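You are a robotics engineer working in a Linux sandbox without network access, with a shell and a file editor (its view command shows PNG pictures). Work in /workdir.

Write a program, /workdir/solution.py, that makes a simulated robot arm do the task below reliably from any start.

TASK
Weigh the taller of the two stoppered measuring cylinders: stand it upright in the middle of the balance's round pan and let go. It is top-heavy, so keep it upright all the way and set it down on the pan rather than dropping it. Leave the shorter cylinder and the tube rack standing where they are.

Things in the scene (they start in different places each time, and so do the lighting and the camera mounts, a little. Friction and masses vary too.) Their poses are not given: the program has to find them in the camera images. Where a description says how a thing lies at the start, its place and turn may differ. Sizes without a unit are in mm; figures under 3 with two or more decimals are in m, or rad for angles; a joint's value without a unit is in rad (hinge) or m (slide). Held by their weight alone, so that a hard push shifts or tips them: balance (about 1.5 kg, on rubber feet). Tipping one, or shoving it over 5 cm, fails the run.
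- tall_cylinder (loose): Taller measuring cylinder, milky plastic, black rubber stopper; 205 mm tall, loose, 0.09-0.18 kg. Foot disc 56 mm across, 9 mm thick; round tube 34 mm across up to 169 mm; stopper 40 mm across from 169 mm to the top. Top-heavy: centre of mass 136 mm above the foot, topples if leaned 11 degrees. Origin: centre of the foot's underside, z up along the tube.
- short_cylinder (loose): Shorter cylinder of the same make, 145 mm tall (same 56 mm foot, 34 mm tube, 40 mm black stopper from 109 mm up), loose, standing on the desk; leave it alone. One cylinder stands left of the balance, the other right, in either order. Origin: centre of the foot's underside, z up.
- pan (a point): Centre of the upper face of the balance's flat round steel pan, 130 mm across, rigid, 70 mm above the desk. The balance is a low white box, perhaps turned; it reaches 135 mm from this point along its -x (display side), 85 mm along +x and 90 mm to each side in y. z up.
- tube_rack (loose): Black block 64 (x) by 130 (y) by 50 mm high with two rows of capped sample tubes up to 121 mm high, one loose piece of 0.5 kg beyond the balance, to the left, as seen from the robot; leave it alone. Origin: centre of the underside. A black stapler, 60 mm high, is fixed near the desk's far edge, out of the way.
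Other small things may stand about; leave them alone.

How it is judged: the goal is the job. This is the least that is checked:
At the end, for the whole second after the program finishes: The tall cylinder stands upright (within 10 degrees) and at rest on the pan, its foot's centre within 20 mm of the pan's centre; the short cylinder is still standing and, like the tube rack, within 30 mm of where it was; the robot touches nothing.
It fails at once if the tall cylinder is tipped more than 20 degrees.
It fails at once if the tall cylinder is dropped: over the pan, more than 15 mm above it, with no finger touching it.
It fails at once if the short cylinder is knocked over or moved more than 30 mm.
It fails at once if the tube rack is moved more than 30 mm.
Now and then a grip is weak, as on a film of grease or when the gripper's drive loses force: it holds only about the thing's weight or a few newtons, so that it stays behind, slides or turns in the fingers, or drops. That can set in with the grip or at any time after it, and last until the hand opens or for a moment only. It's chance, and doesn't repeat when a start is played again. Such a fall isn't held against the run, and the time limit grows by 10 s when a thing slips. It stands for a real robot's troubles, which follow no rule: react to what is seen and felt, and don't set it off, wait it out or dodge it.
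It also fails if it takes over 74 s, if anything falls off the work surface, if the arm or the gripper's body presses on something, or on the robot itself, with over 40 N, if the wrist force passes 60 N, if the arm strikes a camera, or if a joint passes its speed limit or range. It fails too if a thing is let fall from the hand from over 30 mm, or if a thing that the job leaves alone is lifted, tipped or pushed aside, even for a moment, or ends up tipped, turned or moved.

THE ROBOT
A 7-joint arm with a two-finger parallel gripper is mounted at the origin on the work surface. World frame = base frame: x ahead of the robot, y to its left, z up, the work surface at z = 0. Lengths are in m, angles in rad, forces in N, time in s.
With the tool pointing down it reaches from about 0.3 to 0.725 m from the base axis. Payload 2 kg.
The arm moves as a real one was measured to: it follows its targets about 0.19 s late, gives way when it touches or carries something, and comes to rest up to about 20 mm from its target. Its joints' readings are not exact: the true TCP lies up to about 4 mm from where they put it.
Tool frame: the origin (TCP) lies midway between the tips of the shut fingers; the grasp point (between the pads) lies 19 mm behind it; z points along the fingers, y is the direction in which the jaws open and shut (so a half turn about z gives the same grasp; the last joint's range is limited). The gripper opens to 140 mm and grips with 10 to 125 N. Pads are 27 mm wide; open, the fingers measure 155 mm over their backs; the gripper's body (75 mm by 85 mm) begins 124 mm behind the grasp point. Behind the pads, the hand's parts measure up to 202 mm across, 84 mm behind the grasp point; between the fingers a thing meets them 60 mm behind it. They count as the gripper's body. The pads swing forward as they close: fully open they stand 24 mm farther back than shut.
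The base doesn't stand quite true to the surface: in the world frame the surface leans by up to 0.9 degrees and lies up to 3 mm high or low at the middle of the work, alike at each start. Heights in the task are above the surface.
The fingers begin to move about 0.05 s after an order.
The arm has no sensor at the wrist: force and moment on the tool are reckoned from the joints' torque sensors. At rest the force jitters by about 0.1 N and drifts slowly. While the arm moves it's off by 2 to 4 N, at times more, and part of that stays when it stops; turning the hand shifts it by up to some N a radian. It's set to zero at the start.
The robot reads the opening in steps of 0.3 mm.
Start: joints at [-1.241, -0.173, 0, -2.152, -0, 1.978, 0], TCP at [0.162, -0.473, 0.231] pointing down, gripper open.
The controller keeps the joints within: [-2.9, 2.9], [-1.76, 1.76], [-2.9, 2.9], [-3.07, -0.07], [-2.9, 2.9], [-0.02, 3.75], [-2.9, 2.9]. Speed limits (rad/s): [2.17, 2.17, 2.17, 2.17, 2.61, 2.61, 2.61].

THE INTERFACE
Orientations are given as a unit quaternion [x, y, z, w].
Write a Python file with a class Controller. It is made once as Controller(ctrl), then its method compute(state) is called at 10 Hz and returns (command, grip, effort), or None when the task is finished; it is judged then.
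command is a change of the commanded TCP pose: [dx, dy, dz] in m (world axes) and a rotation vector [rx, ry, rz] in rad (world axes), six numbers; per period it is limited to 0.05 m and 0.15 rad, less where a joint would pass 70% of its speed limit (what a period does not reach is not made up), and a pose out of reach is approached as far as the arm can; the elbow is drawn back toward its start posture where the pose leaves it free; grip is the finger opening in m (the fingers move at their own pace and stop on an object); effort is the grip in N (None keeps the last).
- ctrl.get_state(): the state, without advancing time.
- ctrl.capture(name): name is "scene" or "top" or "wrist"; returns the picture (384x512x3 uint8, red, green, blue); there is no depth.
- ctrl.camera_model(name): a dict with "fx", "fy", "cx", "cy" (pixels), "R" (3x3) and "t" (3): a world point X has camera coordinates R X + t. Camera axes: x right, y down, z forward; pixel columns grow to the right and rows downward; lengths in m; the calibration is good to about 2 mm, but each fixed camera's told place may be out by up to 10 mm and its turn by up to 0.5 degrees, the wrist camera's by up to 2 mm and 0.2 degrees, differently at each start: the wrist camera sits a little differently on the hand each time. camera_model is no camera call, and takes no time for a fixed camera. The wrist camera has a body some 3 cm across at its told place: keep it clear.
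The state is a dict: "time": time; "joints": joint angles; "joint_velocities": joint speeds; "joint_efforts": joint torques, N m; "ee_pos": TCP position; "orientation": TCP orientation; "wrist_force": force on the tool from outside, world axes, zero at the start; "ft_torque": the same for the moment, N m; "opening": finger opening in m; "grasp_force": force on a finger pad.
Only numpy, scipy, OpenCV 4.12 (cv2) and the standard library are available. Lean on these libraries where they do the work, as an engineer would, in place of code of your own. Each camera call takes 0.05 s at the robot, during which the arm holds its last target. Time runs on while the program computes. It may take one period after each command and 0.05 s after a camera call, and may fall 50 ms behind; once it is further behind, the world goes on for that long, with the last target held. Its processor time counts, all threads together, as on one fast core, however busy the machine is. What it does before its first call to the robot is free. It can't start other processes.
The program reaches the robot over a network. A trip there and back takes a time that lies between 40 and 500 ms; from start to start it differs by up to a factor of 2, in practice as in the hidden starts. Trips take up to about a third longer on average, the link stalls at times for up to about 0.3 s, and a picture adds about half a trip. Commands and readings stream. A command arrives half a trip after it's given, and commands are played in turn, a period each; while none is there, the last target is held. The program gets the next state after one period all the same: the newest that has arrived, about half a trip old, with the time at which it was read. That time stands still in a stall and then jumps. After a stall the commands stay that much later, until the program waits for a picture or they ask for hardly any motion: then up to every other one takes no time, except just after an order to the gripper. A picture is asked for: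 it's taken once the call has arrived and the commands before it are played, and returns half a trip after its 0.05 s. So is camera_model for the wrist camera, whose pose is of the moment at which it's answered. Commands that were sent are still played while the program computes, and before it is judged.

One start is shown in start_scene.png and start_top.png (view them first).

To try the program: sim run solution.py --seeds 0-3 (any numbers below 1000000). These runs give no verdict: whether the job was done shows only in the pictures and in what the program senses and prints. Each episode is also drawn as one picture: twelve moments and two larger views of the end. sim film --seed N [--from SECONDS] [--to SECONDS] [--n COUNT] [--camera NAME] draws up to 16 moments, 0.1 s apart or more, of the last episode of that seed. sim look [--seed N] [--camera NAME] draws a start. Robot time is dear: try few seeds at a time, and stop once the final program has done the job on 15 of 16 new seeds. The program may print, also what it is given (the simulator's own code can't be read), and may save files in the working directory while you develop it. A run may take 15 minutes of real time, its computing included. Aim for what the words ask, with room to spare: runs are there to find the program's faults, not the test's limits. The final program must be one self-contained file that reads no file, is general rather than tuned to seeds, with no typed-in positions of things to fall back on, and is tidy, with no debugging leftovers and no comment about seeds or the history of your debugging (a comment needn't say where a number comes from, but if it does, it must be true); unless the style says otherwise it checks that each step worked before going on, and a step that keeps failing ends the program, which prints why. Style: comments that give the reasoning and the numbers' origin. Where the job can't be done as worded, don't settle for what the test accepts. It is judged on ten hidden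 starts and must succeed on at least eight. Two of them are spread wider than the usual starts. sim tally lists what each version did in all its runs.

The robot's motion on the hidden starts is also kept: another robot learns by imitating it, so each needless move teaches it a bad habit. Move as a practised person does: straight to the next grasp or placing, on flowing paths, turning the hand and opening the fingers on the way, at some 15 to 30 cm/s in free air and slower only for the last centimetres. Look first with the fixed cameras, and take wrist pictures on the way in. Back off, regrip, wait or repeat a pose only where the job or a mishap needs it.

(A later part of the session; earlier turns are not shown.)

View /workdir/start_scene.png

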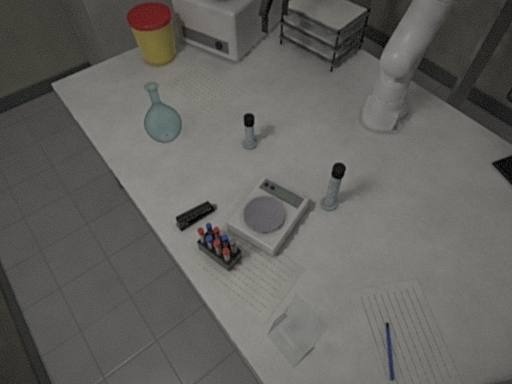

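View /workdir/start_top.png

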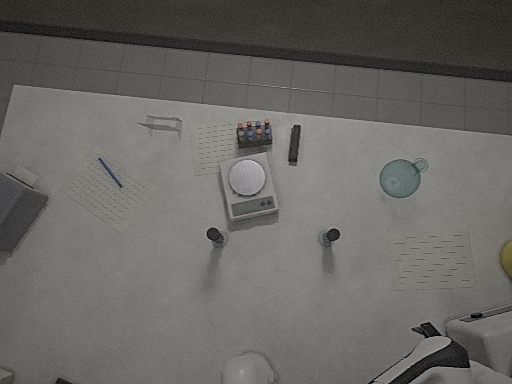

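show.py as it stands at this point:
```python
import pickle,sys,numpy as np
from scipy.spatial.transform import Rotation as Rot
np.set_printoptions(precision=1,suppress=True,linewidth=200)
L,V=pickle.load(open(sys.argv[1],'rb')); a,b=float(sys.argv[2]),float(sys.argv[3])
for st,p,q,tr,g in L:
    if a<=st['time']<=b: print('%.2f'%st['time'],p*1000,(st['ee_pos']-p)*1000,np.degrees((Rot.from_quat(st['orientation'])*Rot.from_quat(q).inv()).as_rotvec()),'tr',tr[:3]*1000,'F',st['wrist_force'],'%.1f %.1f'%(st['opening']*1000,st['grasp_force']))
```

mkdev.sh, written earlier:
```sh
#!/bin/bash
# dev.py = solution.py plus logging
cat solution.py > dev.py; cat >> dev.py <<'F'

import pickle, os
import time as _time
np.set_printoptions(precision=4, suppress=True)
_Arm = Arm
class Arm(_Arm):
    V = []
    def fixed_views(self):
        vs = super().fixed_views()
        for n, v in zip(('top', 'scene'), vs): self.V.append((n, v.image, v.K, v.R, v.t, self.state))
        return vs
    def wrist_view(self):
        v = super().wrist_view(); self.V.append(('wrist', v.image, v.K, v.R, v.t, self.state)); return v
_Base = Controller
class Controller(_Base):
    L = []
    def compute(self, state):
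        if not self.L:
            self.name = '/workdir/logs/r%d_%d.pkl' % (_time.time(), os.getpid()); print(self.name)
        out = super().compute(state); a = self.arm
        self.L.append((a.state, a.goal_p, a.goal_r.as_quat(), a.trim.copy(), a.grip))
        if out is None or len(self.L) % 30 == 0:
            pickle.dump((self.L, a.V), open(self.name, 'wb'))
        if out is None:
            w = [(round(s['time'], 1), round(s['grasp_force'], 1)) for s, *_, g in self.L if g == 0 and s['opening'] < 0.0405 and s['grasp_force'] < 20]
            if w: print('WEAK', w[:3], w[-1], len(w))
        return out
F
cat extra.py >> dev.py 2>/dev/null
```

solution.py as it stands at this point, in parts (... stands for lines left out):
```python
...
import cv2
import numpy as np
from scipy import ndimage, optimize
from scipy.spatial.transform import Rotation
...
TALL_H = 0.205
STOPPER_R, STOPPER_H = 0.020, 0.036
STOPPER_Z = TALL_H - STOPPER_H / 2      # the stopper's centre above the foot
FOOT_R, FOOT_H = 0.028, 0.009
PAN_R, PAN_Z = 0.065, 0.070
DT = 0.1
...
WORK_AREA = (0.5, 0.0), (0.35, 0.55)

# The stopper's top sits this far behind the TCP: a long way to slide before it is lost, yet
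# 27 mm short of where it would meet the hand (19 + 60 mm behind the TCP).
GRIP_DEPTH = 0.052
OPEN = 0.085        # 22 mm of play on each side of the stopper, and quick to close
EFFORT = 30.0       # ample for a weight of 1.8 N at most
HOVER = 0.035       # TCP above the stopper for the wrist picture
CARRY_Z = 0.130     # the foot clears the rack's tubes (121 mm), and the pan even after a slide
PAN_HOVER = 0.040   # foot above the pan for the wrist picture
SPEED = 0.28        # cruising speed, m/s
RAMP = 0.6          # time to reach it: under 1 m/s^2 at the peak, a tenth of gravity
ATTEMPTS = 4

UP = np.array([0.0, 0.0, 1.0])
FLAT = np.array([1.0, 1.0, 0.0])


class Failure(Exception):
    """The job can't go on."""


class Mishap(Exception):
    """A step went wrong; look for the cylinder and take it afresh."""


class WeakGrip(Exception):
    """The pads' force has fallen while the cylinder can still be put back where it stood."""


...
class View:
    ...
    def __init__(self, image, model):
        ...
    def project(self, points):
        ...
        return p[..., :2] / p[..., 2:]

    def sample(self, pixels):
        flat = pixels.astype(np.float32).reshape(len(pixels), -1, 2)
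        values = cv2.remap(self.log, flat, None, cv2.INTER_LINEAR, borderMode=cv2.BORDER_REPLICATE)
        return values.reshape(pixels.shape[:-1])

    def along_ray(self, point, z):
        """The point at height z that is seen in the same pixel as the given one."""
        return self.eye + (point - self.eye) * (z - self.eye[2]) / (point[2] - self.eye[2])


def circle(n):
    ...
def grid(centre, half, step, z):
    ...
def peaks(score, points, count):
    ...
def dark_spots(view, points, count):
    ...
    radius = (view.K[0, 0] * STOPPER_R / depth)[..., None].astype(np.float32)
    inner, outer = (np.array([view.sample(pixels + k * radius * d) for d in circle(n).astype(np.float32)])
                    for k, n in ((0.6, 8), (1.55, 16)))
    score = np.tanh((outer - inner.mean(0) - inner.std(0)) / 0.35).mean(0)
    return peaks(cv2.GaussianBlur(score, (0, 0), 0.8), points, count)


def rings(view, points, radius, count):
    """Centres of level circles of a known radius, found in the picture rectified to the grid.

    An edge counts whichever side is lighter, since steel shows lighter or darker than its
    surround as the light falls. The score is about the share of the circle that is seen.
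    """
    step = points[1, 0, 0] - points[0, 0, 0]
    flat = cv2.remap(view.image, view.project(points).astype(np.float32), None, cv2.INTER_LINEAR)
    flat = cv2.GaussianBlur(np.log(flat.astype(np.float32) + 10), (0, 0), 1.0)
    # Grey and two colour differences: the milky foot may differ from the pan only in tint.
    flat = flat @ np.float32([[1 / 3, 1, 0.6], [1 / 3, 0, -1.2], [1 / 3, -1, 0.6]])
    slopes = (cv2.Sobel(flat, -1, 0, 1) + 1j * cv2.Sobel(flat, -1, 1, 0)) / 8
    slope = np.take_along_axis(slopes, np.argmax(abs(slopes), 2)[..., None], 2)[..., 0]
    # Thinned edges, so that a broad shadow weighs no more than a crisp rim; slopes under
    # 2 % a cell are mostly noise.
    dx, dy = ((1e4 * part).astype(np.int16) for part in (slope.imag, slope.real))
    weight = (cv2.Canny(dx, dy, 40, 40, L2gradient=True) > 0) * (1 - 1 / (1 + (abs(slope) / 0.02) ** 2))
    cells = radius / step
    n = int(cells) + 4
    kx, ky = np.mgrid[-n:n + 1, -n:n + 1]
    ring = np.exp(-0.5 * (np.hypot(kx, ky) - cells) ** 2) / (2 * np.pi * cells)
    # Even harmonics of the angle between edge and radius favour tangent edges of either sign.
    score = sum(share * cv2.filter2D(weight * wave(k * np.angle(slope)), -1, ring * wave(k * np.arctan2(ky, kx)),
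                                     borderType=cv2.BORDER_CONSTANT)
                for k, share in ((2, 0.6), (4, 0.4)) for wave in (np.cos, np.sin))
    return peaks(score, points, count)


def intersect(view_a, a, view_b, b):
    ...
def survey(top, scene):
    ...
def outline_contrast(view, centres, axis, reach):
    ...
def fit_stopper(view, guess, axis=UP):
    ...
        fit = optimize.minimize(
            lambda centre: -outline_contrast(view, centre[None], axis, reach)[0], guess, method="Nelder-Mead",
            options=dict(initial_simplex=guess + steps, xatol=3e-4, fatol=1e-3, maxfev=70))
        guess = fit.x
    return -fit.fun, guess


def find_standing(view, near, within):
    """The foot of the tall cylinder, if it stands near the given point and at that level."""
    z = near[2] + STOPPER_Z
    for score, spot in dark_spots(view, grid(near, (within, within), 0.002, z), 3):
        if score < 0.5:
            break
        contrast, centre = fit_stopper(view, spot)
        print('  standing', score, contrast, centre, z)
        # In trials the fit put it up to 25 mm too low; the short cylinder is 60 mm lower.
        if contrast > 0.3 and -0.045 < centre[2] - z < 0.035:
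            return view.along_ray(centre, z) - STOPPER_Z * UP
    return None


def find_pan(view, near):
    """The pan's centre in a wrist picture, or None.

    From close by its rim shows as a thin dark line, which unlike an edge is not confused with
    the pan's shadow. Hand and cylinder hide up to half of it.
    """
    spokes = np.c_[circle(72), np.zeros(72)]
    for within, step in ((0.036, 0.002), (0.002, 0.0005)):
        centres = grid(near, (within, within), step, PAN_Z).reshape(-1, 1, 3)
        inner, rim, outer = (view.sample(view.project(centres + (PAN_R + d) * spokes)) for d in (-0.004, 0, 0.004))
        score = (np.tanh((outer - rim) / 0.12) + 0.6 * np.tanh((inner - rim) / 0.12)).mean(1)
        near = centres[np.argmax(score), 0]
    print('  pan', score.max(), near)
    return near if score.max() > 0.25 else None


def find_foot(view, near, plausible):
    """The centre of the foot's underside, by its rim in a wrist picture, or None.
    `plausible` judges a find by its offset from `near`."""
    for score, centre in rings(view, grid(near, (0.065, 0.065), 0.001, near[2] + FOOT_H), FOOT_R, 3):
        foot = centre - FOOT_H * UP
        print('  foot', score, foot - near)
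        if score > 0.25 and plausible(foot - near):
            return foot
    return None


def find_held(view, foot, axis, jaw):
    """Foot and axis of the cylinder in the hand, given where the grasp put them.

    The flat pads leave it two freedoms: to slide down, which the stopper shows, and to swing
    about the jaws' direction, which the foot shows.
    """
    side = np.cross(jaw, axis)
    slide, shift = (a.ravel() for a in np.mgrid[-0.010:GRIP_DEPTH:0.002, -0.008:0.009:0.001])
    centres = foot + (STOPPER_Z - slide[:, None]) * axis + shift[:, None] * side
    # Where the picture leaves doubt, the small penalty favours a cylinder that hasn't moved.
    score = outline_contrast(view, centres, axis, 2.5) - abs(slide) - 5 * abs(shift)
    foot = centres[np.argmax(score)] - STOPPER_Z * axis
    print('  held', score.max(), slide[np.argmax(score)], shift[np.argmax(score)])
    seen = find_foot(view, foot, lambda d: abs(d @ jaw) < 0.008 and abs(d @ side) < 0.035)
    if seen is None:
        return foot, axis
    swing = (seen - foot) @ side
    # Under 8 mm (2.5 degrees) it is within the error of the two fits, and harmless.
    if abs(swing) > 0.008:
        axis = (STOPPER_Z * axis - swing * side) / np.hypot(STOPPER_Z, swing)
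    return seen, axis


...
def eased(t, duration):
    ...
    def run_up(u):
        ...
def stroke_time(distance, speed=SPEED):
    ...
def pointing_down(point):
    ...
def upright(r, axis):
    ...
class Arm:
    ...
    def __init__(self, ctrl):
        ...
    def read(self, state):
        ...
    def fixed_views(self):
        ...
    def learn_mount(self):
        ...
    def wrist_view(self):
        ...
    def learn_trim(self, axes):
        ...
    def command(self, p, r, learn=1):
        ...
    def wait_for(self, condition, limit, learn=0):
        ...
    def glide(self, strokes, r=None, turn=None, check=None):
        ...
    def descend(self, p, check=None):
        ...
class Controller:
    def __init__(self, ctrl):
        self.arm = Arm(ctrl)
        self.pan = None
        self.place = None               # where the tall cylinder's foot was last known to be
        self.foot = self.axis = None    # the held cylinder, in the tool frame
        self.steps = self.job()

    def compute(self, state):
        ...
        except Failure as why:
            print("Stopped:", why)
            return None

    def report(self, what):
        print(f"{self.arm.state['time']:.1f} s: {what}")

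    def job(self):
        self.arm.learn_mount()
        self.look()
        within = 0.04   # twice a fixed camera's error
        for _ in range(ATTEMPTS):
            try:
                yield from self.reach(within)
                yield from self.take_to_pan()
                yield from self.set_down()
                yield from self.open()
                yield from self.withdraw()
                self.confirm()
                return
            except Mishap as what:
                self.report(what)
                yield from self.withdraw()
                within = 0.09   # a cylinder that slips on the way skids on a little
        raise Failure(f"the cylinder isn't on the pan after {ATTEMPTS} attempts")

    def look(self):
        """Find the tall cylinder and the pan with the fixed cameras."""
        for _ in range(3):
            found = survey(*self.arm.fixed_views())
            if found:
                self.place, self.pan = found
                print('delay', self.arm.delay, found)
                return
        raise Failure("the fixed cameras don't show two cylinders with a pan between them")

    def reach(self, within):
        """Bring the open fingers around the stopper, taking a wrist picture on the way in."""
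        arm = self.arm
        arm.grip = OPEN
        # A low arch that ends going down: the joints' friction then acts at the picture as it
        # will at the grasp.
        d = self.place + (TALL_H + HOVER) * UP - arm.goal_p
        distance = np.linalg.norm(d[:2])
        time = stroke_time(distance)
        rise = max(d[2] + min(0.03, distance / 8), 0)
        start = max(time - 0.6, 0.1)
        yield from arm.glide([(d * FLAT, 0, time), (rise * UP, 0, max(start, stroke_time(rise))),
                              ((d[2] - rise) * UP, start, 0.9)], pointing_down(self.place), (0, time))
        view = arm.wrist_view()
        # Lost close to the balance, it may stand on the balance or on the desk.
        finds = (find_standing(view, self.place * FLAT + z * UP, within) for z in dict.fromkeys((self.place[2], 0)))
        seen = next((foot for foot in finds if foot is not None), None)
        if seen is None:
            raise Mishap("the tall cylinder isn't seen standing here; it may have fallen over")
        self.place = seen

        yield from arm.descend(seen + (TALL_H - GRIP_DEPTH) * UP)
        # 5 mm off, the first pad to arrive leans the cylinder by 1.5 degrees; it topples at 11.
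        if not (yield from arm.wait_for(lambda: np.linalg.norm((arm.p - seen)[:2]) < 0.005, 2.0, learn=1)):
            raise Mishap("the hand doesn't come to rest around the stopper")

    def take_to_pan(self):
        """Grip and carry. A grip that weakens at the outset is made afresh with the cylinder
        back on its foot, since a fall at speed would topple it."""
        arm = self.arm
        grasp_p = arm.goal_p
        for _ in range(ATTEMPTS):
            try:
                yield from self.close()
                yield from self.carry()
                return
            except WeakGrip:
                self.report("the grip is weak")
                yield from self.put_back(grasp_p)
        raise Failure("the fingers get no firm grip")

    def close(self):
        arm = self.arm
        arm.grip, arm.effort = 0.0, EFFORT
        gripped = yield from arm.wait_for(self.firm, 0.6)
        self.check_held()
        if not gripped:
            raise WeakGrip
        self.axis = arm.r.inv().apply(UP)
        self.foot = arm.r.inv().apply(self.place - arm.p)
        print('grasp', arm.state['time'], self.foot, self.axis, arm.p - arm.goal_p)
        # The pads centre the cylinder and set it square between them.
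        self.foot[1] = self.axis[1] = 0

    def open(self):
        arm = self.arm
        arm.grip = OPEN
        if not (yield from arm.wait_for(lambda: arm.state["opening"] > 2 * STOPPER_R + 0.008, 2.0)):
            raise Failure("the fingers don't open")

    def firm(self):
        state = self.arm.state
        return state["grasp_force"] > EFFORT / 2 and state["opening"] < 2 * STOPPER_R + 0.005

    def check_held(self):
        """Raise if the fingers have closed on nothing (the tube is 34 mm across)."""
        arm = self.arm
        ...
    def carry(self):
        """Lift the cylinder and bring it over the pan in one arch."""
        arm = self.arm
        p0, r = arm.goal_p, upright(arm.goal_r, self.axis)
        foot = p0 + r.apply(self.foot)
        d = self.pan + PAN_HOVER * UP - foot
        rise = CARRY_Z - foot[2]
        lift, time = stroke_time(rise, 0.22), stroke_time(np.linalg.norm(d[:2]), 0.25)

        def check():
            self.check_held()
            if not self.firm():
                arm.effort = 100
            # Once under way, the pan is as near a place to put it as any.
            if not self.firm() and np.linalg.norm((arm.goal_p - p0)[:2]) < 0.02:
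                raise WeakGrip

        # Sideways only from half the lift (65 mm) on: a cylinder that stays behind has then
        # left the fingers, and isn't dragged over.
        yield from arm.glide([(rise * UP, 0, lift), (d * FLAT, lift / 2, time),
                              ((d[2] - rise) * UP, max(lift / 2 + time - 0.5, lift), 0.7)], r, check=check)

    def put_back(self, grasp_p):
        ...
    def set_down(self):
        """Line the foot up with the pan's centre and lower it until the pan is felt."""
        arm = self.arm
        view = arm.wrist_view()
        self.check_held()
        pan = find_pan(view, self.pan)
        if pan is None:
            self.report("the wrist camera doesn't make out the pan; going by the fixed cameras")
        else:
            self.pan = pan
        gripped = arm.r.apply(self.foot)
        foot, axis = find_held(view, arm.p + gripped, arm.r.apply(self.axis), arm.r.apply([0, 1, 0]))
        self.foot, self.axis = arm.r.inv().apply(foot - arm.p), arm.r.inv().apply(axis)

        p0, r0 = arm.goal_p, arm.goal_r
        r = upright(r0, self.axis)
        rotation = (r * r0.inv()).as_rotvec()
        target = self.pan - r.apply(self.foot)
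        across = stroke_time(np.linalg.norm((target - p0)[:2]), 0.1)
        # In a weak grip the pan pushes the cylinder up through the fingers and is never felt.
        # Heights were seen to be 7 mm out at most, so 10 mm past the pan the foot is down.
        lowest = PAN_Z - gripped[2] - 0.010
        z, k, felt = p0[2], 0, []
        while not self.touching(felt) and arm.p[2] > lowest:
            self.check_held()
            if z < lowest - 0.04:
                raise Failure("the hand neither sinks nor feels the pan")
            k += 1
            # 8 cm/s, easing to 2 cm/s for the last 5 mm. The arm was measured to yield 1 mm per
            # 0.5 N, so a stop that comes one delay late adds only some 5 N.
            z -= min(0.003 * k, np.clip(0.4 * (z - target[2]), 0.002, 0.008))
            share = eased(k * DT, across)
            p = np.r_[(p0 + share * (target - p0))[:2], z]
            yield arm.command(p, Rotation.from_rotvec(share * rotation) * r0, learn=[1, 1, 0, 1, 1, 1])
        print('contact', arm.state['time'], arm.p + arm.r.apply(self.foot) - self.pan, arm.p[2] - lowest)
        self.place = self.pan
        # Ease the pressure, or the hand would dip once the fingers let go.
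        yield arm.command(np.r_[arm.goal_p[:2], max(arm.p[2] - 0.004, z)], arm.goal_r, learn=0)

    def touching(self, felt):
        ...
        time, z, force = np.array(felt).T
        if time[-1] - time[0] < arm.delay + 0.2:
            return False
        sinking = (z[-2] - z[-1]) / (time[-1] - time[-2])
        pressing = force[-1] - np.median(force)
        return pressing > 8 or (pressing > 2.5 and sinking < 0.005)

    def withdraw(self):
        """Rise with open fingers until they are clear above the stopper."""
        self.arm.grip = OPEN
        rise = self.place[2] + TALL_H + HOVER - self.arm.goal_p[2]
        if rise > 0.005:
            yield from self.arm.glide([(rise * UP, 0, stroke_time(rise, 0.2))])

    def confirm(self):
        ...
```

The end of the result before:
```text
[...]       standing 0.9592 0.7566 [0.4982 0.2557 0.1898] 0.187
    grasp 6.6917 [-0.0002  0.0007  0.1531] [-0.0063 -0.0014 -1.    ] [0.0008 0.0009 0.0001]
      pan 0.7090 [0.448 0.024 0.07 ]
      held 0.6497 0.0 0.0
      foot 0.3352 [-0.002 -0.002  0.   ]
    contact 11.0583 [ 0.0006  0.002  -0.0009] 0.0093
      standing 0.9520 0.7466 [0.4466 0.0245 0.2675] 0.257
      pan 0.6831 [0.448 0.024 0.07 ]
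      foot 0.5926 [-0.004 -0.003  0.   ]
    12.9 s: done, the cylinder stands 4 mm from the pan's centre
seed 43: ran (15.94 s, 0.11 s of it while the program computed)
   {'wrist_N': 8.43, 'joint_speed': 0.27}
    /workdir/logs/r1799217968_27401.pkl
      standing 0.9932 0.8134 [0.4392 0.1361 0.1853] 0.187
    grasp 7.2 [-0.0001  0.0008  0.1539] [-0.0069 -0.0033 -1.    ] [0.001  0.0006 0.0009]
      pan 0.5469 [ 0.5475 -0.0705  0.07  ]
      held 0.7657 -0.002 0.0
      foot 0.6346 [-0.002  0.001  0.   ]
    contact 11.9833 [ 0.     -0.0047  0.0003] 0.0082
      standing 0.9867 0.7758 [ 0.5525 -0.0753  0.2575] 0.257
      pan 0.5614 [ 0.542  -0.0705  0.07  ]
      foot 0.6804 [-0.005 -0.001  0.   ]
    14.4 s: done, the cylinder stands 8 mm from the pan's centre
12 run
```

```bash
cd /workdir; python3 show.py logs/r1799217941_25126.pkl 6.3 9.6; sim film --seed 35 --from 5 --to 18.5 --n 16 --camera scene
```

```text
6.33 [ 415.7 -210.4  153. ] [-0.3  2.2 -0. ] [ 0.6 -0.1  0.4] tr [ 1.1 -2.1  0.8] F [ 0.8 -0.3  0.6] 45.9 0.0
6.44 [ 415.7 -210.4  153.5] [ 0.   2.  -0.4] [ 0.6 -0.1  0.5] tr [ 1.1 -2.7  0.8] F [ 0.8 -0.3  0.1] 39.2 30.9
6.50 [ 415.7 -210.4  156.8] [ 0.   2.  -3.7] [ 0.6 -0.1  0.5] tr [ 1.1 -3.1  0.8] F [ 0.8 -0.1  0. ] 39.2 30.9
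6.65 [ 415.7 -210.4  165.1] [ -0.1   2.1 -11.9] [ 0.6 -0.1  0.6] tr [ 1.1 -3.4  0.7] F [ 1.1  0.  -0.1] 39.2 30.9
6.75 [ 415.7 -210.4  178.9] [ -0.2   1.9 -25.7] [ 0.5 -0.1  0.7] tr [ 1.1 -3.6  0.7] F [1.1 0.7 0.7] 39.0 29.3
6.83 [ 415.7 -210.4  178. ] [ -0.1   1.8 -24.8] [ 0.5 -0.1  0.7] tr [ 1.2 -3.7  0.7] F [ 0.8  0.1 -0.2] 39.5 10.4
6.95 [ 415.7 -210.4  172.8] [ -0.1   1.9 -19.6] [ 0.6 -0.1  0.8] tr [ 1.2 -3.7  0.7] F [ 0.7  0.4 -0.2] 39.8 7.7
7.04 [ 415.7 -210.4  164. ] [ -0.2   1.8 -10.7] [ 0.5 -0.1  0.8] tr [ 1.2 -3.8  0.6] F [ 0.7  0.3 -0.2] 39.8 7.7
7.14 [ 415.7 -210.4  156.3] [-0.3  1.7 -2.9] [ 0.5 -0.1  0.9] tr [ 1.2 -3.9  0.7] F [ 0.9  0.4 -0.1] 39.8 7.6
7.22 [ 415.7 -210.4  153.2] [-0.3  1.5  0.2] [ 0.5 -0.1  1. ] tr [ 1.3 -4.1  0.8] F [ 1.1  0.5 -0.2] 39.8 7.6
7.35 [ 415.7 -210.4  153. ] [0.8 0.6 2.3] [ 0.3 -0.3  1. ] tr [ 1.  -4.1  1.2] F [ 1.3  0.6 -2. ] 37.4 98.2
7.43 [ 415.7 -210.4  153. ] [ 3.6 -1.   7.5] [ 0.  -0.7  1.1] tr [ 1.  -4.1  1.2] F [ 0.9  0.5 -2.5] 37.4 98.2
7.55 [ 415.7 -210.4  153. ] [ 5.9 -2.4 13.8] [-0.2 -1.2  1.1] tr [ 1.  -4.1  1.2] F [ 1.4  0.4 -1.5] 37.4 98.2
7.64 [ 415.7 -210.4  153. ] [ 6.  -2.7 14.7] [-0.3 -1.2  1.2] tr [ 1.  -4.1  1.2] F [ 1.   0.6 -2.9] 37.4 98.2
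7.72 [ 415.7 -210.4  153. ] [ 5.  -2.4 13.6] [-0.3 -1.1  1.2] tr [ 1.  -4.1  1.2] F [ 1.2  0.9 -1.3] 37.4 98.2
7.84 [ 415.7 -210.4  153. ] [ 1.1 -0.8  8.4] [-0.  -0.5  1.2] tr [ 1.  -4.1  1.2] F [ 1.8  1.1 -0.3] 37.4 98.2
7.94 [ 415.7 -210.4  153. ] [-1.1 -0.1  3.4] [ 0.1 -0.2  1.2] tr [ 1.  -4.1  1.2] F [ 0.8  0.8 -2.2] 37.4 98.2
8.05 [ 415.7 -210.4  153. ] [-1.1 -0.   1.4] [ 0.1 -0.1  1.1] tr [ 1.  -4.1  1.2] F [-0.1  1.  -1.9] 37.4 98.3
8.14 [ 415.7 -210.4  153. ] [-1.   0.   1.4] [ 0.1 -0.1  1. ] tr [ 1.  -4.1  1.2] F [-0.5  1.  -1.9] 37.4 98.3
8.25 [ 415.7 -210.4  153. ] [-1.  -0.   1.4] [ 0.1 -0.1  1. ] tr [ 1.  -4.1  1.2] F [-0.7  1.1 -1.3] 57.7 0.0
8.35 [ 415.7 -210.4  153. ] [-1.1 -0.1  1.4] [ 0.1 -0.1  1. ] tr [ 1.  -4.1  1.2] F [-0.9  1.3 -1.5] 82.5 0.0
8.44 [ 415.7 -210.4  153. ] [-1.1 -0.2  1.4] [ 0.1 -0.1  1. ] tr [ 1.  -4.1  1.2] F [-0.9  1.2 -1.4] 84.9 0.0
8.51 [ 415.7 -210.4  153. ] [-1.1 -0.2  1.5] [ 0.1 -0.1  1. ] tr [ 1.  -4.1  1.2] F [-0.7  1.2 -1.1] 84.9 0.0
8.60 [ 415.7 -210.4  153. ] [-1.1 -0.2  1.5] [ 0.1 -0.1  1. ] tr [ 1.  -4.1  1.2] F [-0.7  1.2 -1.3] 84.9 0.0
8.75 [ 415.7 -210.4  153. ] [-1.1 -0.2  1.5] [ 0.1 -0.1  1. ] tr [ 1.  -4.1  1.2] F [-0.7  1.4 -1.5] 84.9 0.0
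8.84 [ 415.7 -210.4  153. ] [-1.1 -0.2  1.5] [ 0.1 -0.1  1. ] tr [ 1.  -4.1  1.2] F [-0.7  1.2 -1.6] 66.7 0.0
8.95 [ 415.7 -210.4  153. ] [-1.  -0.2  1.6] [ 0.  -0.1  1. ] tr [ 1.  -4.1  1.2] F [-1.8 -0.3  0.7] 39.8 3.1
9.02 [ 415.7 -210.4  153.5] [-0.7 -0.3  1.2] [-0.  -0.2  1. ] tr [ 1.2 -4.   0.7] F [-0.3  1.2  0.6] 39.0 30.0
9.14 [ 415.7 -210.4  156.8] [-0.6 -0.4 -2.1] [-0.  -0.2  1. ] tr [ 1.3 -3.9  0.3] F [-0.6  1.4 -0.4] 39.0 29.9
9.25 [ 415.7 -210.4  165. ] [ -0.6  -0.4 -10.3] [-0.  -0.2  1. ] tr [ 1.4 -3.9  0.1] F [-0.8  1.3 -0.8] 39.0 29.8
9.33 [ 415.7 -210.4  178.8] [ -0.6  -0.4 -24.1] [ 0.  -0.2  1. ] tr [ 1.4 -3.8 -0.1] F [-0.8  1.4 -1.1] 39.0 29.8
9.45 [ 415.7 -210.4  197.5] [ -0.6  -0.4 -42.8] [ 0.  -0.2  1. ] tr [ 1.5 -3.8 -0.3] F [-0.8  1.4 -1. ] 39.0 29.8
9.53 [ 415.7 -210.4  219. ] [ -0.6  -0.4 -64.3] [ 0.  -0.2  1. ] tr [ 1.5 -3.7 -0.3] F [-0.8  1.4 -1.1] 39.0 29.8
picture: /workdir/pics/part_0_35.png
```

```bash
cd /workdir; python3 - <<'E'
s=open('solution.py').read()
def rep(a,b):
    global s
    assert s.count(a)==1,a
    s=s.replace(a,b)
def between(a,b,new):
    global s
    i=s.index(a); j=s.index(b,i) if b else len(s); s=s[:i]+new+s[j:]
rep("def rings(view, points, radius, count):","def rings(view, points, radius, count, mask=1):")
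rep("""    surround as the light falls. The score is about the share of the circle that is seen.
""","""    surround as the light falls. The score is about the share of the circle that is seen;
    edges where the mask is 0 are left out.
""")
rep("weight = (cv2.Canny(dx, dy, 40, 40, L2gradient=True) > 0) * (1 - 1 / (1 + (abs(slope) / 0.02) ** 2))",
    "thin = cv2.Canny(dx, dy, 40, 40, L2gradient=True) > 0\n    weight = mask * thin * abs(slope) ** 2 / (abs(slope) ** 2 + 0.02 ** 2)")
rep("""        \"\"\"The point at height z that is seen in the same pixel as the given one.\"\"\"
        return self.eye + (point - self.eye) * (z - self.eye[2]) / (point[2] - self.eye[2])""",
"""        \"\"\"The points at height z that are seen in the same pixels as the given ones.\"\"\"
        return self.eye + (points - self.eye) * (z - self.eye[2]) / (points[..., 2:] - self.eye[2])""")
rep("def along_ray(self, point, z):","def along_ray(self, points, z):")
between("def find_standing(","def find_pan(",'''def find_standing(view, near):
    """The foot of the tall cylinder, if it stands near the given point and at that level.
    The search covers the fixed cameras' error, and the skid of a cylinder lost on the way."""
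    z = near[2] + STOPPER_Z
    for score, spot in dark_spots(view, grid(near, (0.09, 0.09), 0.002, z), 3):
        if score < 0.6:
            break
        contrast, centre = fit_stopper(view, spot)
        print('  standing', score, contrast, centre, z)
        # In trials the fit put it up to 25 mm too low; the short cylinder is 60 mm lower.
        if contrast > 0.4 and -0.045 < centre[2] - z < 0.035:
            return view.along_ray(centre, z) - STOPPER_Z * UP
    return None


''')
between("def find_foot(","def find_held(",'''def find_foot(view, near, pan):
    """The centre of the foot's underside, by its rim seen against the pan, or None."""
    points = grid(near, (0.065, 0.065), 0.001, near[2] + FOOT_H)
    # A stretch of the pan's own rim could pass for the foot's.
    on_pan = np.linalg.norm(view.along_ray(points, PAN_Z) - pan, axis=-1) < PAN_R - 0.006
    score, centre = rings(view, points, FOOT_R, 1, on_pan)[0]
    print('  foot', score, centre - FOOT_H * UP - near)
    return centre - FOOT_H * UP if score > 0.3 else None


''')
rep("def find_held(view, foot, axis, jaw):","def find_held(view, foot, axis, jaw, pan):")
rep("""    seen = find_foot(view, foot, lambda d: abs(d @ jaw) < 0.008 and abs(d @ side) < 0.035)
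    if seen is None:""","""    seen = find_foot(view, foot, pan)
    if seen is None or abs((seen - foot) @ jaw) > 0.008:""")
rep("arm.r.apply([0, 1, 0]))","arm.r.apply([0, 1, 0]), self.pan)")
rep('''    """A step went wrong; look for the cylinder and take it afresh."""''','''    """A step went wrong; look for the cylinder again and take it afresh."""''')
between("    def job(self):","    def take_to_pan(self):",'''    def job(self):
        """Find the cylinder, and move it until it is found in the middle of the pan.
        Without a mishap that is one pass, and a look from where the hand has withdrawn to."""
        self.arm.learn_mount()
        self.look()
        for attempts_left in range(ATTEMPTS, -1, -1):
            view = yield from self.locate()
            if self.centred(view):
                return
            if attempts_left:
                try:
                    yield from self.reach_down()
                    yield from self.take_to_pan()
                    yield from self.set_down()
                    yield from self.open()
                except Mishap as what:
                    self.report(what)
                yield from self.withdraw(self.place[2])
        raise Failure(f"the cylinder isn't in the middle of the pan after {ATTEMPTS} attempts")

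    def look(self):
        """Find the tall cylinder and the pan with the fixed cameras."""
        for _ in range(3):
            found = survey(*self.arm.fixed_views())
            if found:
                self.place, self.pan = found
                print('delay', self.arm.delay, found)
                return
        raise Failure("the fixed cameras don't show two standing cylinders with the pan between them; "
                      "a cylinder that has fallen over is left for a person to stand up")

    def locate(self):
        """Go above the tall cylinder and fix its place in a wrist picture, which is returned."""
        arm = self.arm
        for last_try in (False, True):
            yield from self.hover()
            for _ in range(2):
                view = arm.wrist_view()
                # Lost close to the balance, it may stand on the balance or on the desk.
                for level in dict.fromkeys((self.place[2], 0)):
                    seen = find_standing(view, self.place * FLAT + level * UP)
                    if seen is not None:
                        self.place = seen
                        return view
            if not last_try:
                self.report("the cylinder isn't seen standing here; clearing the fixed cameras' view")
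                yield from self.withdraw(PAN_Z)
                d = (self.home - arm.goal_p) * FLAT
                yield from arm.glide([(d, 0, stroke_time(np.linalg.norm(d)))], pointing_down(self.home))
                self.look()
        raise Failure("the wrist camera doesn't find the tall cylinder where the fixed cameras show it")

    def hover(self):
        """Go above the cylinder, turning the hand and setting the fingers on the way."""
        arm = self.arm
        arm.grip = OPEN
        d = self.place + (TALL_H + HOVER) * UP - arm.goal_p
        if np.linalg.norm(d) < 0.025:
            return
        # A low arch that ends going down: the joints' friction then acts at the picture as it
        # will at the grasp.
        distance = np.linalg.norm(d[:2])
        time = stroke_time(distance)
        rise = max(d[2] + min(0.03, distance / 8), 0)
        start = max(time - 0.6, 0.1)
        yield from arm.glide([(d * FLAT, 0, time), (rise * UP, 0, max(start, stroke_time(rise))),
                              ((d[2] - rise) * UP, start, 0.9)], pointing_down(self.place), (0, time))

    def centred(self, view):
        """Whether the picture shows the cylinder standing in the middle of the pan."""
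        if self.place[2] < PAN_Z / 2:
            return False
        pan = find_pan(view, self.pan)
        pan = self.pan if pan is None else pan
        # The foot's rim, level with the pan, is a truer measure than the stopper high above it.
        foot = find_foot(view, self.place, pan)
        if foot is None or np.linalg.norm(foot - self.place) > 0.015:
            foot = self.place
        error = np.linalg.norm(foot - pan)
        self.report(f"the cylinder stands on the balance, {1000 * error:.0f} mm from the pan's centre")
        return error < 0.015    # 20 mm are allowed; the rest is for this measurement's error

    def reach_down(self):
        """Bring the open fingers around the stopper."""
        arm = self.arm
        yield from arm.descend(self.place + (TALL_H - GRIP_DEPTH) * UP)
        # 5 mm off, the first pad to arrive leans the cylinder by 1.5 degrees; it topples at 11.
        if not (yield from arm.wait_for(lambda: np.linalg.norm((arm.p - self.place)[:2]) < 0.005, 2.0, learn=1)):
            raise Mishap("the hand doesn't come to rest around the stopper")

''')
between("    def withdraw(self):",None,'''    def withdraw(self, level):
        """Rise with open fingers until they clear a tall cylinder standing at this level."""
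        self.arm.grip = OPEN
        rise = level + TALL_H + HOVER - self.arm.goal_p[2]
        if rise > 0.005:
            yield from self.arm.glide([(rise * UP, 0, stroke_time(rise, 0.2))])
''')
rep("""        self.pan = None
""","""        self.home = self.arm.p          # out of the fixed cameras' way
        self.pan = None
""")
rep("""            if not self.firm():
                arm.effort = 100
            # Once under way, the pan is as near a place to put it as any.
            if not self.firm() and np.linalg.norm((arm.goal_p - p0)[:2]) < 0.02:
                raise WeakGrip
""","""            if not self.firm():
                arm.effort = SQUEEZE
                # Once under way, the pan is as near a place to put it as any.
                if np.linalg.norm((arm.goal_p - p0)[:2]) < 0.02:
                    raise WeakGrip
""")
rep("HOVER = 0.035 ","SQUEEZE = 100.0     # the answer to a grip that is felt to weaken\nHOVER = 0.035 ")
open('solution.py','w').write(s)
E
cat > inject.py <<'E'

# Fault injection for testing the recoveries only.
_Dev = Controller
class Controller(_Dev):
    phase = 0; n = 0
    def compute(self, state):
        a = self.arm; state = dict(state)
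        if MODE == 'behind' and self.phase == 1 and state['ee_pos'][2] < 0.205:
            state['opening'] = 0.039; state['grasp_force'] = 30.
        if MODE == 'lateweak' and self.phase == 1:
            state['grasp_force'] = 8.
        if MODE == 'slide' and self.phase == 1 and self.n < 9:
            self.n += 1; state['opening'] = 0.039; state['grasp_force'] = 30.
        out = super().compute(state)
        if out is None: return None
        c, g, e = out
        if MODE == 'behind':
            if self.phase == 0 and self.foot is not None: self.phase = 1
            if self.phase == 1:
                if a.goal_p[2] < 0.235: g = 0.046
                if a.grip > 0: self.phase = 2
        if MODE == 'slide':
            if self.phase == 0 and self.foot is not None: self.phase = 1
            if self.phase == 1 and self.n < 5: g = 0.043
        if MODE == 'lateweak':
            if self.phase == 0 and self.foot is not None and a.goal_p[2] > 0.24: self.phase = 1
            if self.phase == 1 and a.grip > 0: self.phase = 2
        if MODE == 'drop':
            if self.phase == 0 and self.foot is not None and np.linalg.norm((a.goal_p - self.place)[:2]) > 0.05: self.phase = 1
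            if self.phase == 1 and self.n < 2: self.n += 1; g = 0.046
        if MODE == 'offcentre' and self.phase == 0 and self.foot is not None:
            self.phase = 1; real = globals()['find_pan']
            def once(view, near):
                globals()['find_pan'] = lambda v, n: real(v, self.true); self.true = real(view, near); return self.true + [0, 0.022, 0]
            globals()['find_pan'] = once
        return c, g, e
E
./mkdev.sh
for m in behind:3 slide:1 lateweak:5 drop:20 offcentre:24; do (echo "MODE='${m%:*}'"; cat dev.py inject.py) > inj.py; echo "=== $m"; sim run inj.py --seeds ${m#*:} | grep -v -e printed -e survey | sed 's/peaks.*limit)://' | sed -E 's/([0-9]\.[0-9]{4})[0-9]+/\1/g'; done
```

```text
=== behind:3
seed 3: ran (12.44 s, 0.1 s of it while the program computed)
   {'wrist_N': 5.32, 'joint_speed': 0.2}
    /workdir/logs/r1799218100_5086.pkl
    delay 0.4761 (array([ 0.4972, -0.2976,  0.    ]), array([0.444, 0.02 , 0.07 ]))
      standing 0.9951 0.8455 [ 0.4915 -0.2915  0.1853] 0.187
    grasp 5.2833 [ 0.0011 -0.0002  0.1533] [-0.0074  0.0004 -1.    ] [-0.0001 -0.0001  0.0003]
      pan 0.7054 [0.436 0.015 0.07 ]
      held 0.8224 0.038 0.0029
      foot 0.6433 [-0.004  0.007  0.   ]
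    contact 9.3 [-0.0004  0.0093 -0.0014] 0.0466
      standing 0.9949 0.8801 [0.4455 0.0222 0.2651] 0.257
      pan 0.6955 [0.435  0.0105 0.07  ]
      foot 0.5893 [-0.006 -0.002  0.   ]
    11.0 s: the cylinder stands on the balance, 11 mm from the pan's centre
seed 3 drawn, picture: /workdir/pics/film_51_3.png
1 run
=== slide:1
seed 1: ran (13.42 s, 0.16 s of it while the program computed)
   {'wrist_N': 6.16, 'joint_speed': 0.26}
    /workdir/logs/r1799218113_5998.pkl
    delay 0.4677 (array([ 0.5603, -0.2681,  0.    ]), array([0.4215, 0.149 , 0.07  ]))
      standing 0.9957 0.7623 [ 0.556  -0.2781  0.1837] 0.187
    grasp 5.4333 [-0.0004 -0.0001  0.1536] [-0.0078  0.0013 -1.    ] [ 0.0015 -0.0006  0.0006]
      pan 0.4120 [0.4215 0.13   0.07  ]
      held 0.5998 0.014 0.0010
      foot 0.5730 [-0.005  0.006  0.   ]
    contact 10.1917 [-0.0017  0.0072  0.0042] 0.0281
      standing 0.9804 0.6327 [0.4287 0.1318 0.2711] 0.257
      pan 0.4391 [0.422 0.126 0.07 ]
      foot 0.6229 [-0.009  0.004  0.   ]
    12.0 s: the cylinder stands on the balance, 8 mm from the pan's centre
seed 1 drawn, picture: /workdir/pics/film_52_1.png
1 run
=== lateweak:5
seed 5: ran (17.55 s, 0.16 s of it while the program computed)
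   {'wrist_N': 8.06, 'joint_speed': 0.22}
    /workdir/logs/r1799218126_6908.pkl
    delay 0.5261 (array([ 0.4044, -0.1929,  0.    ]), array([0.465, 0.062, 0.07 ]))
      standing 0.9977 0.6997 [ 0.404  -0.1973  0.1634] 0.187
    grasp 5.5083 [0.0018 0.0016 0.153 ] [-0.0023 -0.0063 -1.    ] [-0.001   0.0012 -0.    ]
    6.2 s: the grip is weak
    grasp 9.1083 [ 0.0076 -0.0007  0.1546] [-0.0213  0.0004 -0.9998] [-0.0041  0.0013  0.0017]
      pan 0.4936 [0.4625 0.057  0.07  ]
      held 0.6659 0.002 0.006
      foot 0.6014 [-0.004  0.001  0.   ]
    contact 13.9667 [ 0.0029  0.0047 -0.0011] 0.0109
      standing 0.9915 0.6799 [0.474  0.0546 0.2405] 0.257
      pan 0.6658 [0.4625 0.0555 0.07  ]
      foot 0.6488 [-0.006  0.     0.   ]
    16.1 s: the cylinder stands on the balance, 3 mm from the pan's centre
    WEAK [(6.2, 8.0), (6.3, 8.0), (6.4, 8.0), (6.5, 8.0), (6.6, 8.0), (6.7, 8.0), (6.8, 8.0), (6.9, 8.0), (7.0, 8.0), (7.1, 8.0), (7.2, 8.0), (7.3, 8.0)] (7.9, 8.0) 18
seed 5 drawn, picture: /workdir/pics/film_53_5.png
1 run
=== drop:20
seed 20: ran (19.88 s, 0.15 s of it while the program computed)
   {'wrist_N': 6.78, 'joint_speed': 0.23}
    /workdir/logs/r1799218142_7818.pkl
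    delay 0.4927 (array([ 0.4701, -0.2226,  0.    ]), array([ 0.4485, -0.0235,  0.07  ]))
      standing 0.9620 0.7540 [ 0.467  -0.2155  0.184 ] 0.187
    grasp 5.625 [0.0001 0.0005 0.1543] [-0.0066 -0.0046 -1.    ] [ 0.0008 -0.0005  0.0013]
    7.3 s: the cylinder is not in the fingers
      standing 0.7754 0.5295 [ 0.4682 -0.2048  0.1896] 0.257
      standing 0.7594 0.2219 [ 0.5833 -0.0663  0.2159] 0.257
      standing 0.8999 0.5299 [ 0.4683 -0.205   0.189 ] 0.187
    grasp 12.175 [ 0.0002 -0.0025  0.1544] [-0.0052  0.0046 -1.    ] [ 0.0001 -0.0019  0.0014]
      pan 0.7323 [ 0.4445 -0.0215  0.07  ]
      held 0.6930 0.002 -0.001
      foot 0.4018 [-0.003  0.003  0.   ]
    contact 16.4917 [-0.      0.0023 -0.0005] 0.0116
      standing 0.9511 0.7155 [ 0.4478 -0.0196  0.2682] 0.257
      pan 0.4625 [ 0.4485 -0.022   0.07  ]
      foot 0.4745 [-0.006  0.     0.   ]
    18.4 s: the cylinder stands on the balance, 4 mm from the pan's centre
    WEAK [(7.2, 0.0)] (7.2, 0.0) 1
seed 20 drawn, picture: /workdir/pics/film_54_20.png
1 run
=== offcentre:24
seed 24: ran (20.39 s, 0.2 s of it while the program computed)
   {'wrist_N': 6.56, 'joint_speed': 0.27}
    /workdir/logs/r1799218159_8722.pkl
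    delay 0.4677 (array([ 0.5902, -0.2062,  0.    ]), array([0.5565, 0.02  , 0.07  ]))
      standing 0.9984 0.8653 [ 0.5873 -0.219   0.1813] 0.187
    grasp 5.7667 [-0.0007 -0.0001  0.1537] [-0.0068  0.0036 -1.    ] [ 0.0018 -0.0002  0.0007]
      pan 0.5859 [0.5515 0.0025 0.07  ]
      held 0.6670 0.002 -0.002
      foot 0.3948 [-0.002  0.001  0.   ]
    contact 10.0417 [-0.0013 -0.0004 -0.0003] 0.0118
      standing 0.9947 0.8317 [0.5529 0.0253 0.2604] 0.257
      pan 0.7024 [0.5505 0.001  0.07  ]
      foot 0.5162 [-0.003 -0.004  0.   ]
    12.0 s: the cylinder stands on the balance, 20 mm from the pan's centre
    grasp 13.5667 [ 0.0062 -0.0007  0.1551] [-0.0293  0.0056 -0.9996] [-0.0015  0.0007  0.0022]
      pan 0.5886 [0.551 0.004 0.07 ]
      held 0.6845 -0.002 0.0
      foot 0.2888 [ 0.    -0.001  0.   ]
    contact 16.9917 [-0.002   0.0027  0.0019] 0.0099
      standing 0.9956 0.8375 [0.552  0.0041 0.2601] 0.257
      pan 0.6148 [0.55   0.0005 0.07  ]
      foot 0.5207 [-0.003 -0.002  0.   ]
    18.9 s: the cylinder stands on the balance, 1 mm from the pan's centre
    WEAK [(13.5, 4.5)] (13.5, 4.5) 1
seed 24 drawn, picture: /workdir/pics/film_55_24.png
1 run
```

```bash
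cd /workdir; python3 - <<'E'
s=open('solution.py').read()
def rep(a,b):
    global s
    assert s.count(a)==1,a
    s=s.replace(a,b)
rep("-0.008:0.009:0.001]","-0.012:0.013:0.001]")
rep("max(lift / 2 + time - 0.5, lift), 0.7)]","max(lift / 2 + time - 0.5, lift), 0.8)]")
rep("""        p0, r0 = arm.goal_p, arm.goal_r
        r = upright(r0, self.axis)
""","""        # After a long slide the foot is almost down: it needs room to move sideways.
        rise = PAN_Z + 0.025 - foot[2]
        if rise > 0.005:
            yield from arm.glide([(rise * UP, 0, stroke_time(rise))], check=self.check_held)

        p0, r0 = arm.goal_p, arm.goal_r
        r = upright(r0, self.axis)
""")
open('solution.py','w').write(s)
E
sed -i "s/\[:2\]) > 0.05: self.phase/[:2]) > 0.22: self.phase/" inject.py
./mkdev.sh
for m in behind:3 drop:21; do (echo "MODE='${m%:*}'"; cat dev.py inject.py) > inj.py; echo "=== $m"; sim run inj.py --seeds ${m#*:} | grep -v -e printed -e survey | sed 's/peaks.*limit)://' | sed -E 's/([0-9]\.[0-9]{4})[0-9]+/\1/g'; done; cp $(ls -t pics/film_*_21.png | head -1) pics/last.png
```

View /workdir/pics/last.png

```text
=== behind:3
seed 3: ran (13.27 s, 0.16 s of it while the program computed)
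   {'wrist_N': 4.52, 'joint_speed': 0.2}
    /workdir/logs/r1799218205_9689.pkl
    delay 0.4761 (array([ 0.4972, -0.2976,  0.    ]), array([0.444, 0.02 , 0.07 ]))
      standing 0.9951 0.8455 [ 0.4915 -0.2915  0.1853] 0.187
    grasp 5.2833 [ 0.0011 -0.0002  0.1533] [-0.0074  0.0004 -1.    ] [-0.0001 -0.0001  0.0003]
      pan 0.6912 [0.4365 0.0155 0.07  ]
      held 0.8278 0.0339 0.0029
      foot 0.6171 [-0.003  0.006  0.   ]
    contact 10.1583 [-0.0015  0.0013  0.0025] 0.0465
      standing 0.9977 0.8486 [0.4352 0.0152 0.2597] 0.257
      pan 0.6978 [0.435  0.0105 0.07  ]
      foot 0.5837 [0.004 0.    0.   ]
    11.9 s: the cylinder stands on the balance, 6 mm from the pan's centre
seed 3 drawn, picture: /workdir/pics/film_56_3.png
1 run
=== drop:21
seed 21: ran (19.3 s, 0.21 s of it while the program computed)
   {'wrist_N': 2.93, 'joint_speed': 0.42}
    /workdir/logs/r1799218217_10415.pkl
    delay 0.4511 (array([0.571 , 0.3498, 0.    ]), array([ 0.546, -0.1  ,  0.07 ]))
      standing 0.9882 0.9022 [0.5664 0.3416 0.1883] 0.187
    grasp 7.1333 [ 0.0024 -0.001   0.151 ] [-0.0109  0.0028 -0.9999] [-0.0003 -0.0009 -0.002 ]
    9.4 s: the cylinder is not in the fingers
    11.5 s: the cylinder isn't seen standing here; clearing the fixed cameras' view
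    Stopped: the fixed cameras don't show two standing cylinders with the pan between them; a cylinder that has fallen over is left for a person to stand up
seed 21 drawn, picture: /workdir/pics/film_57_21.png
1 run
```

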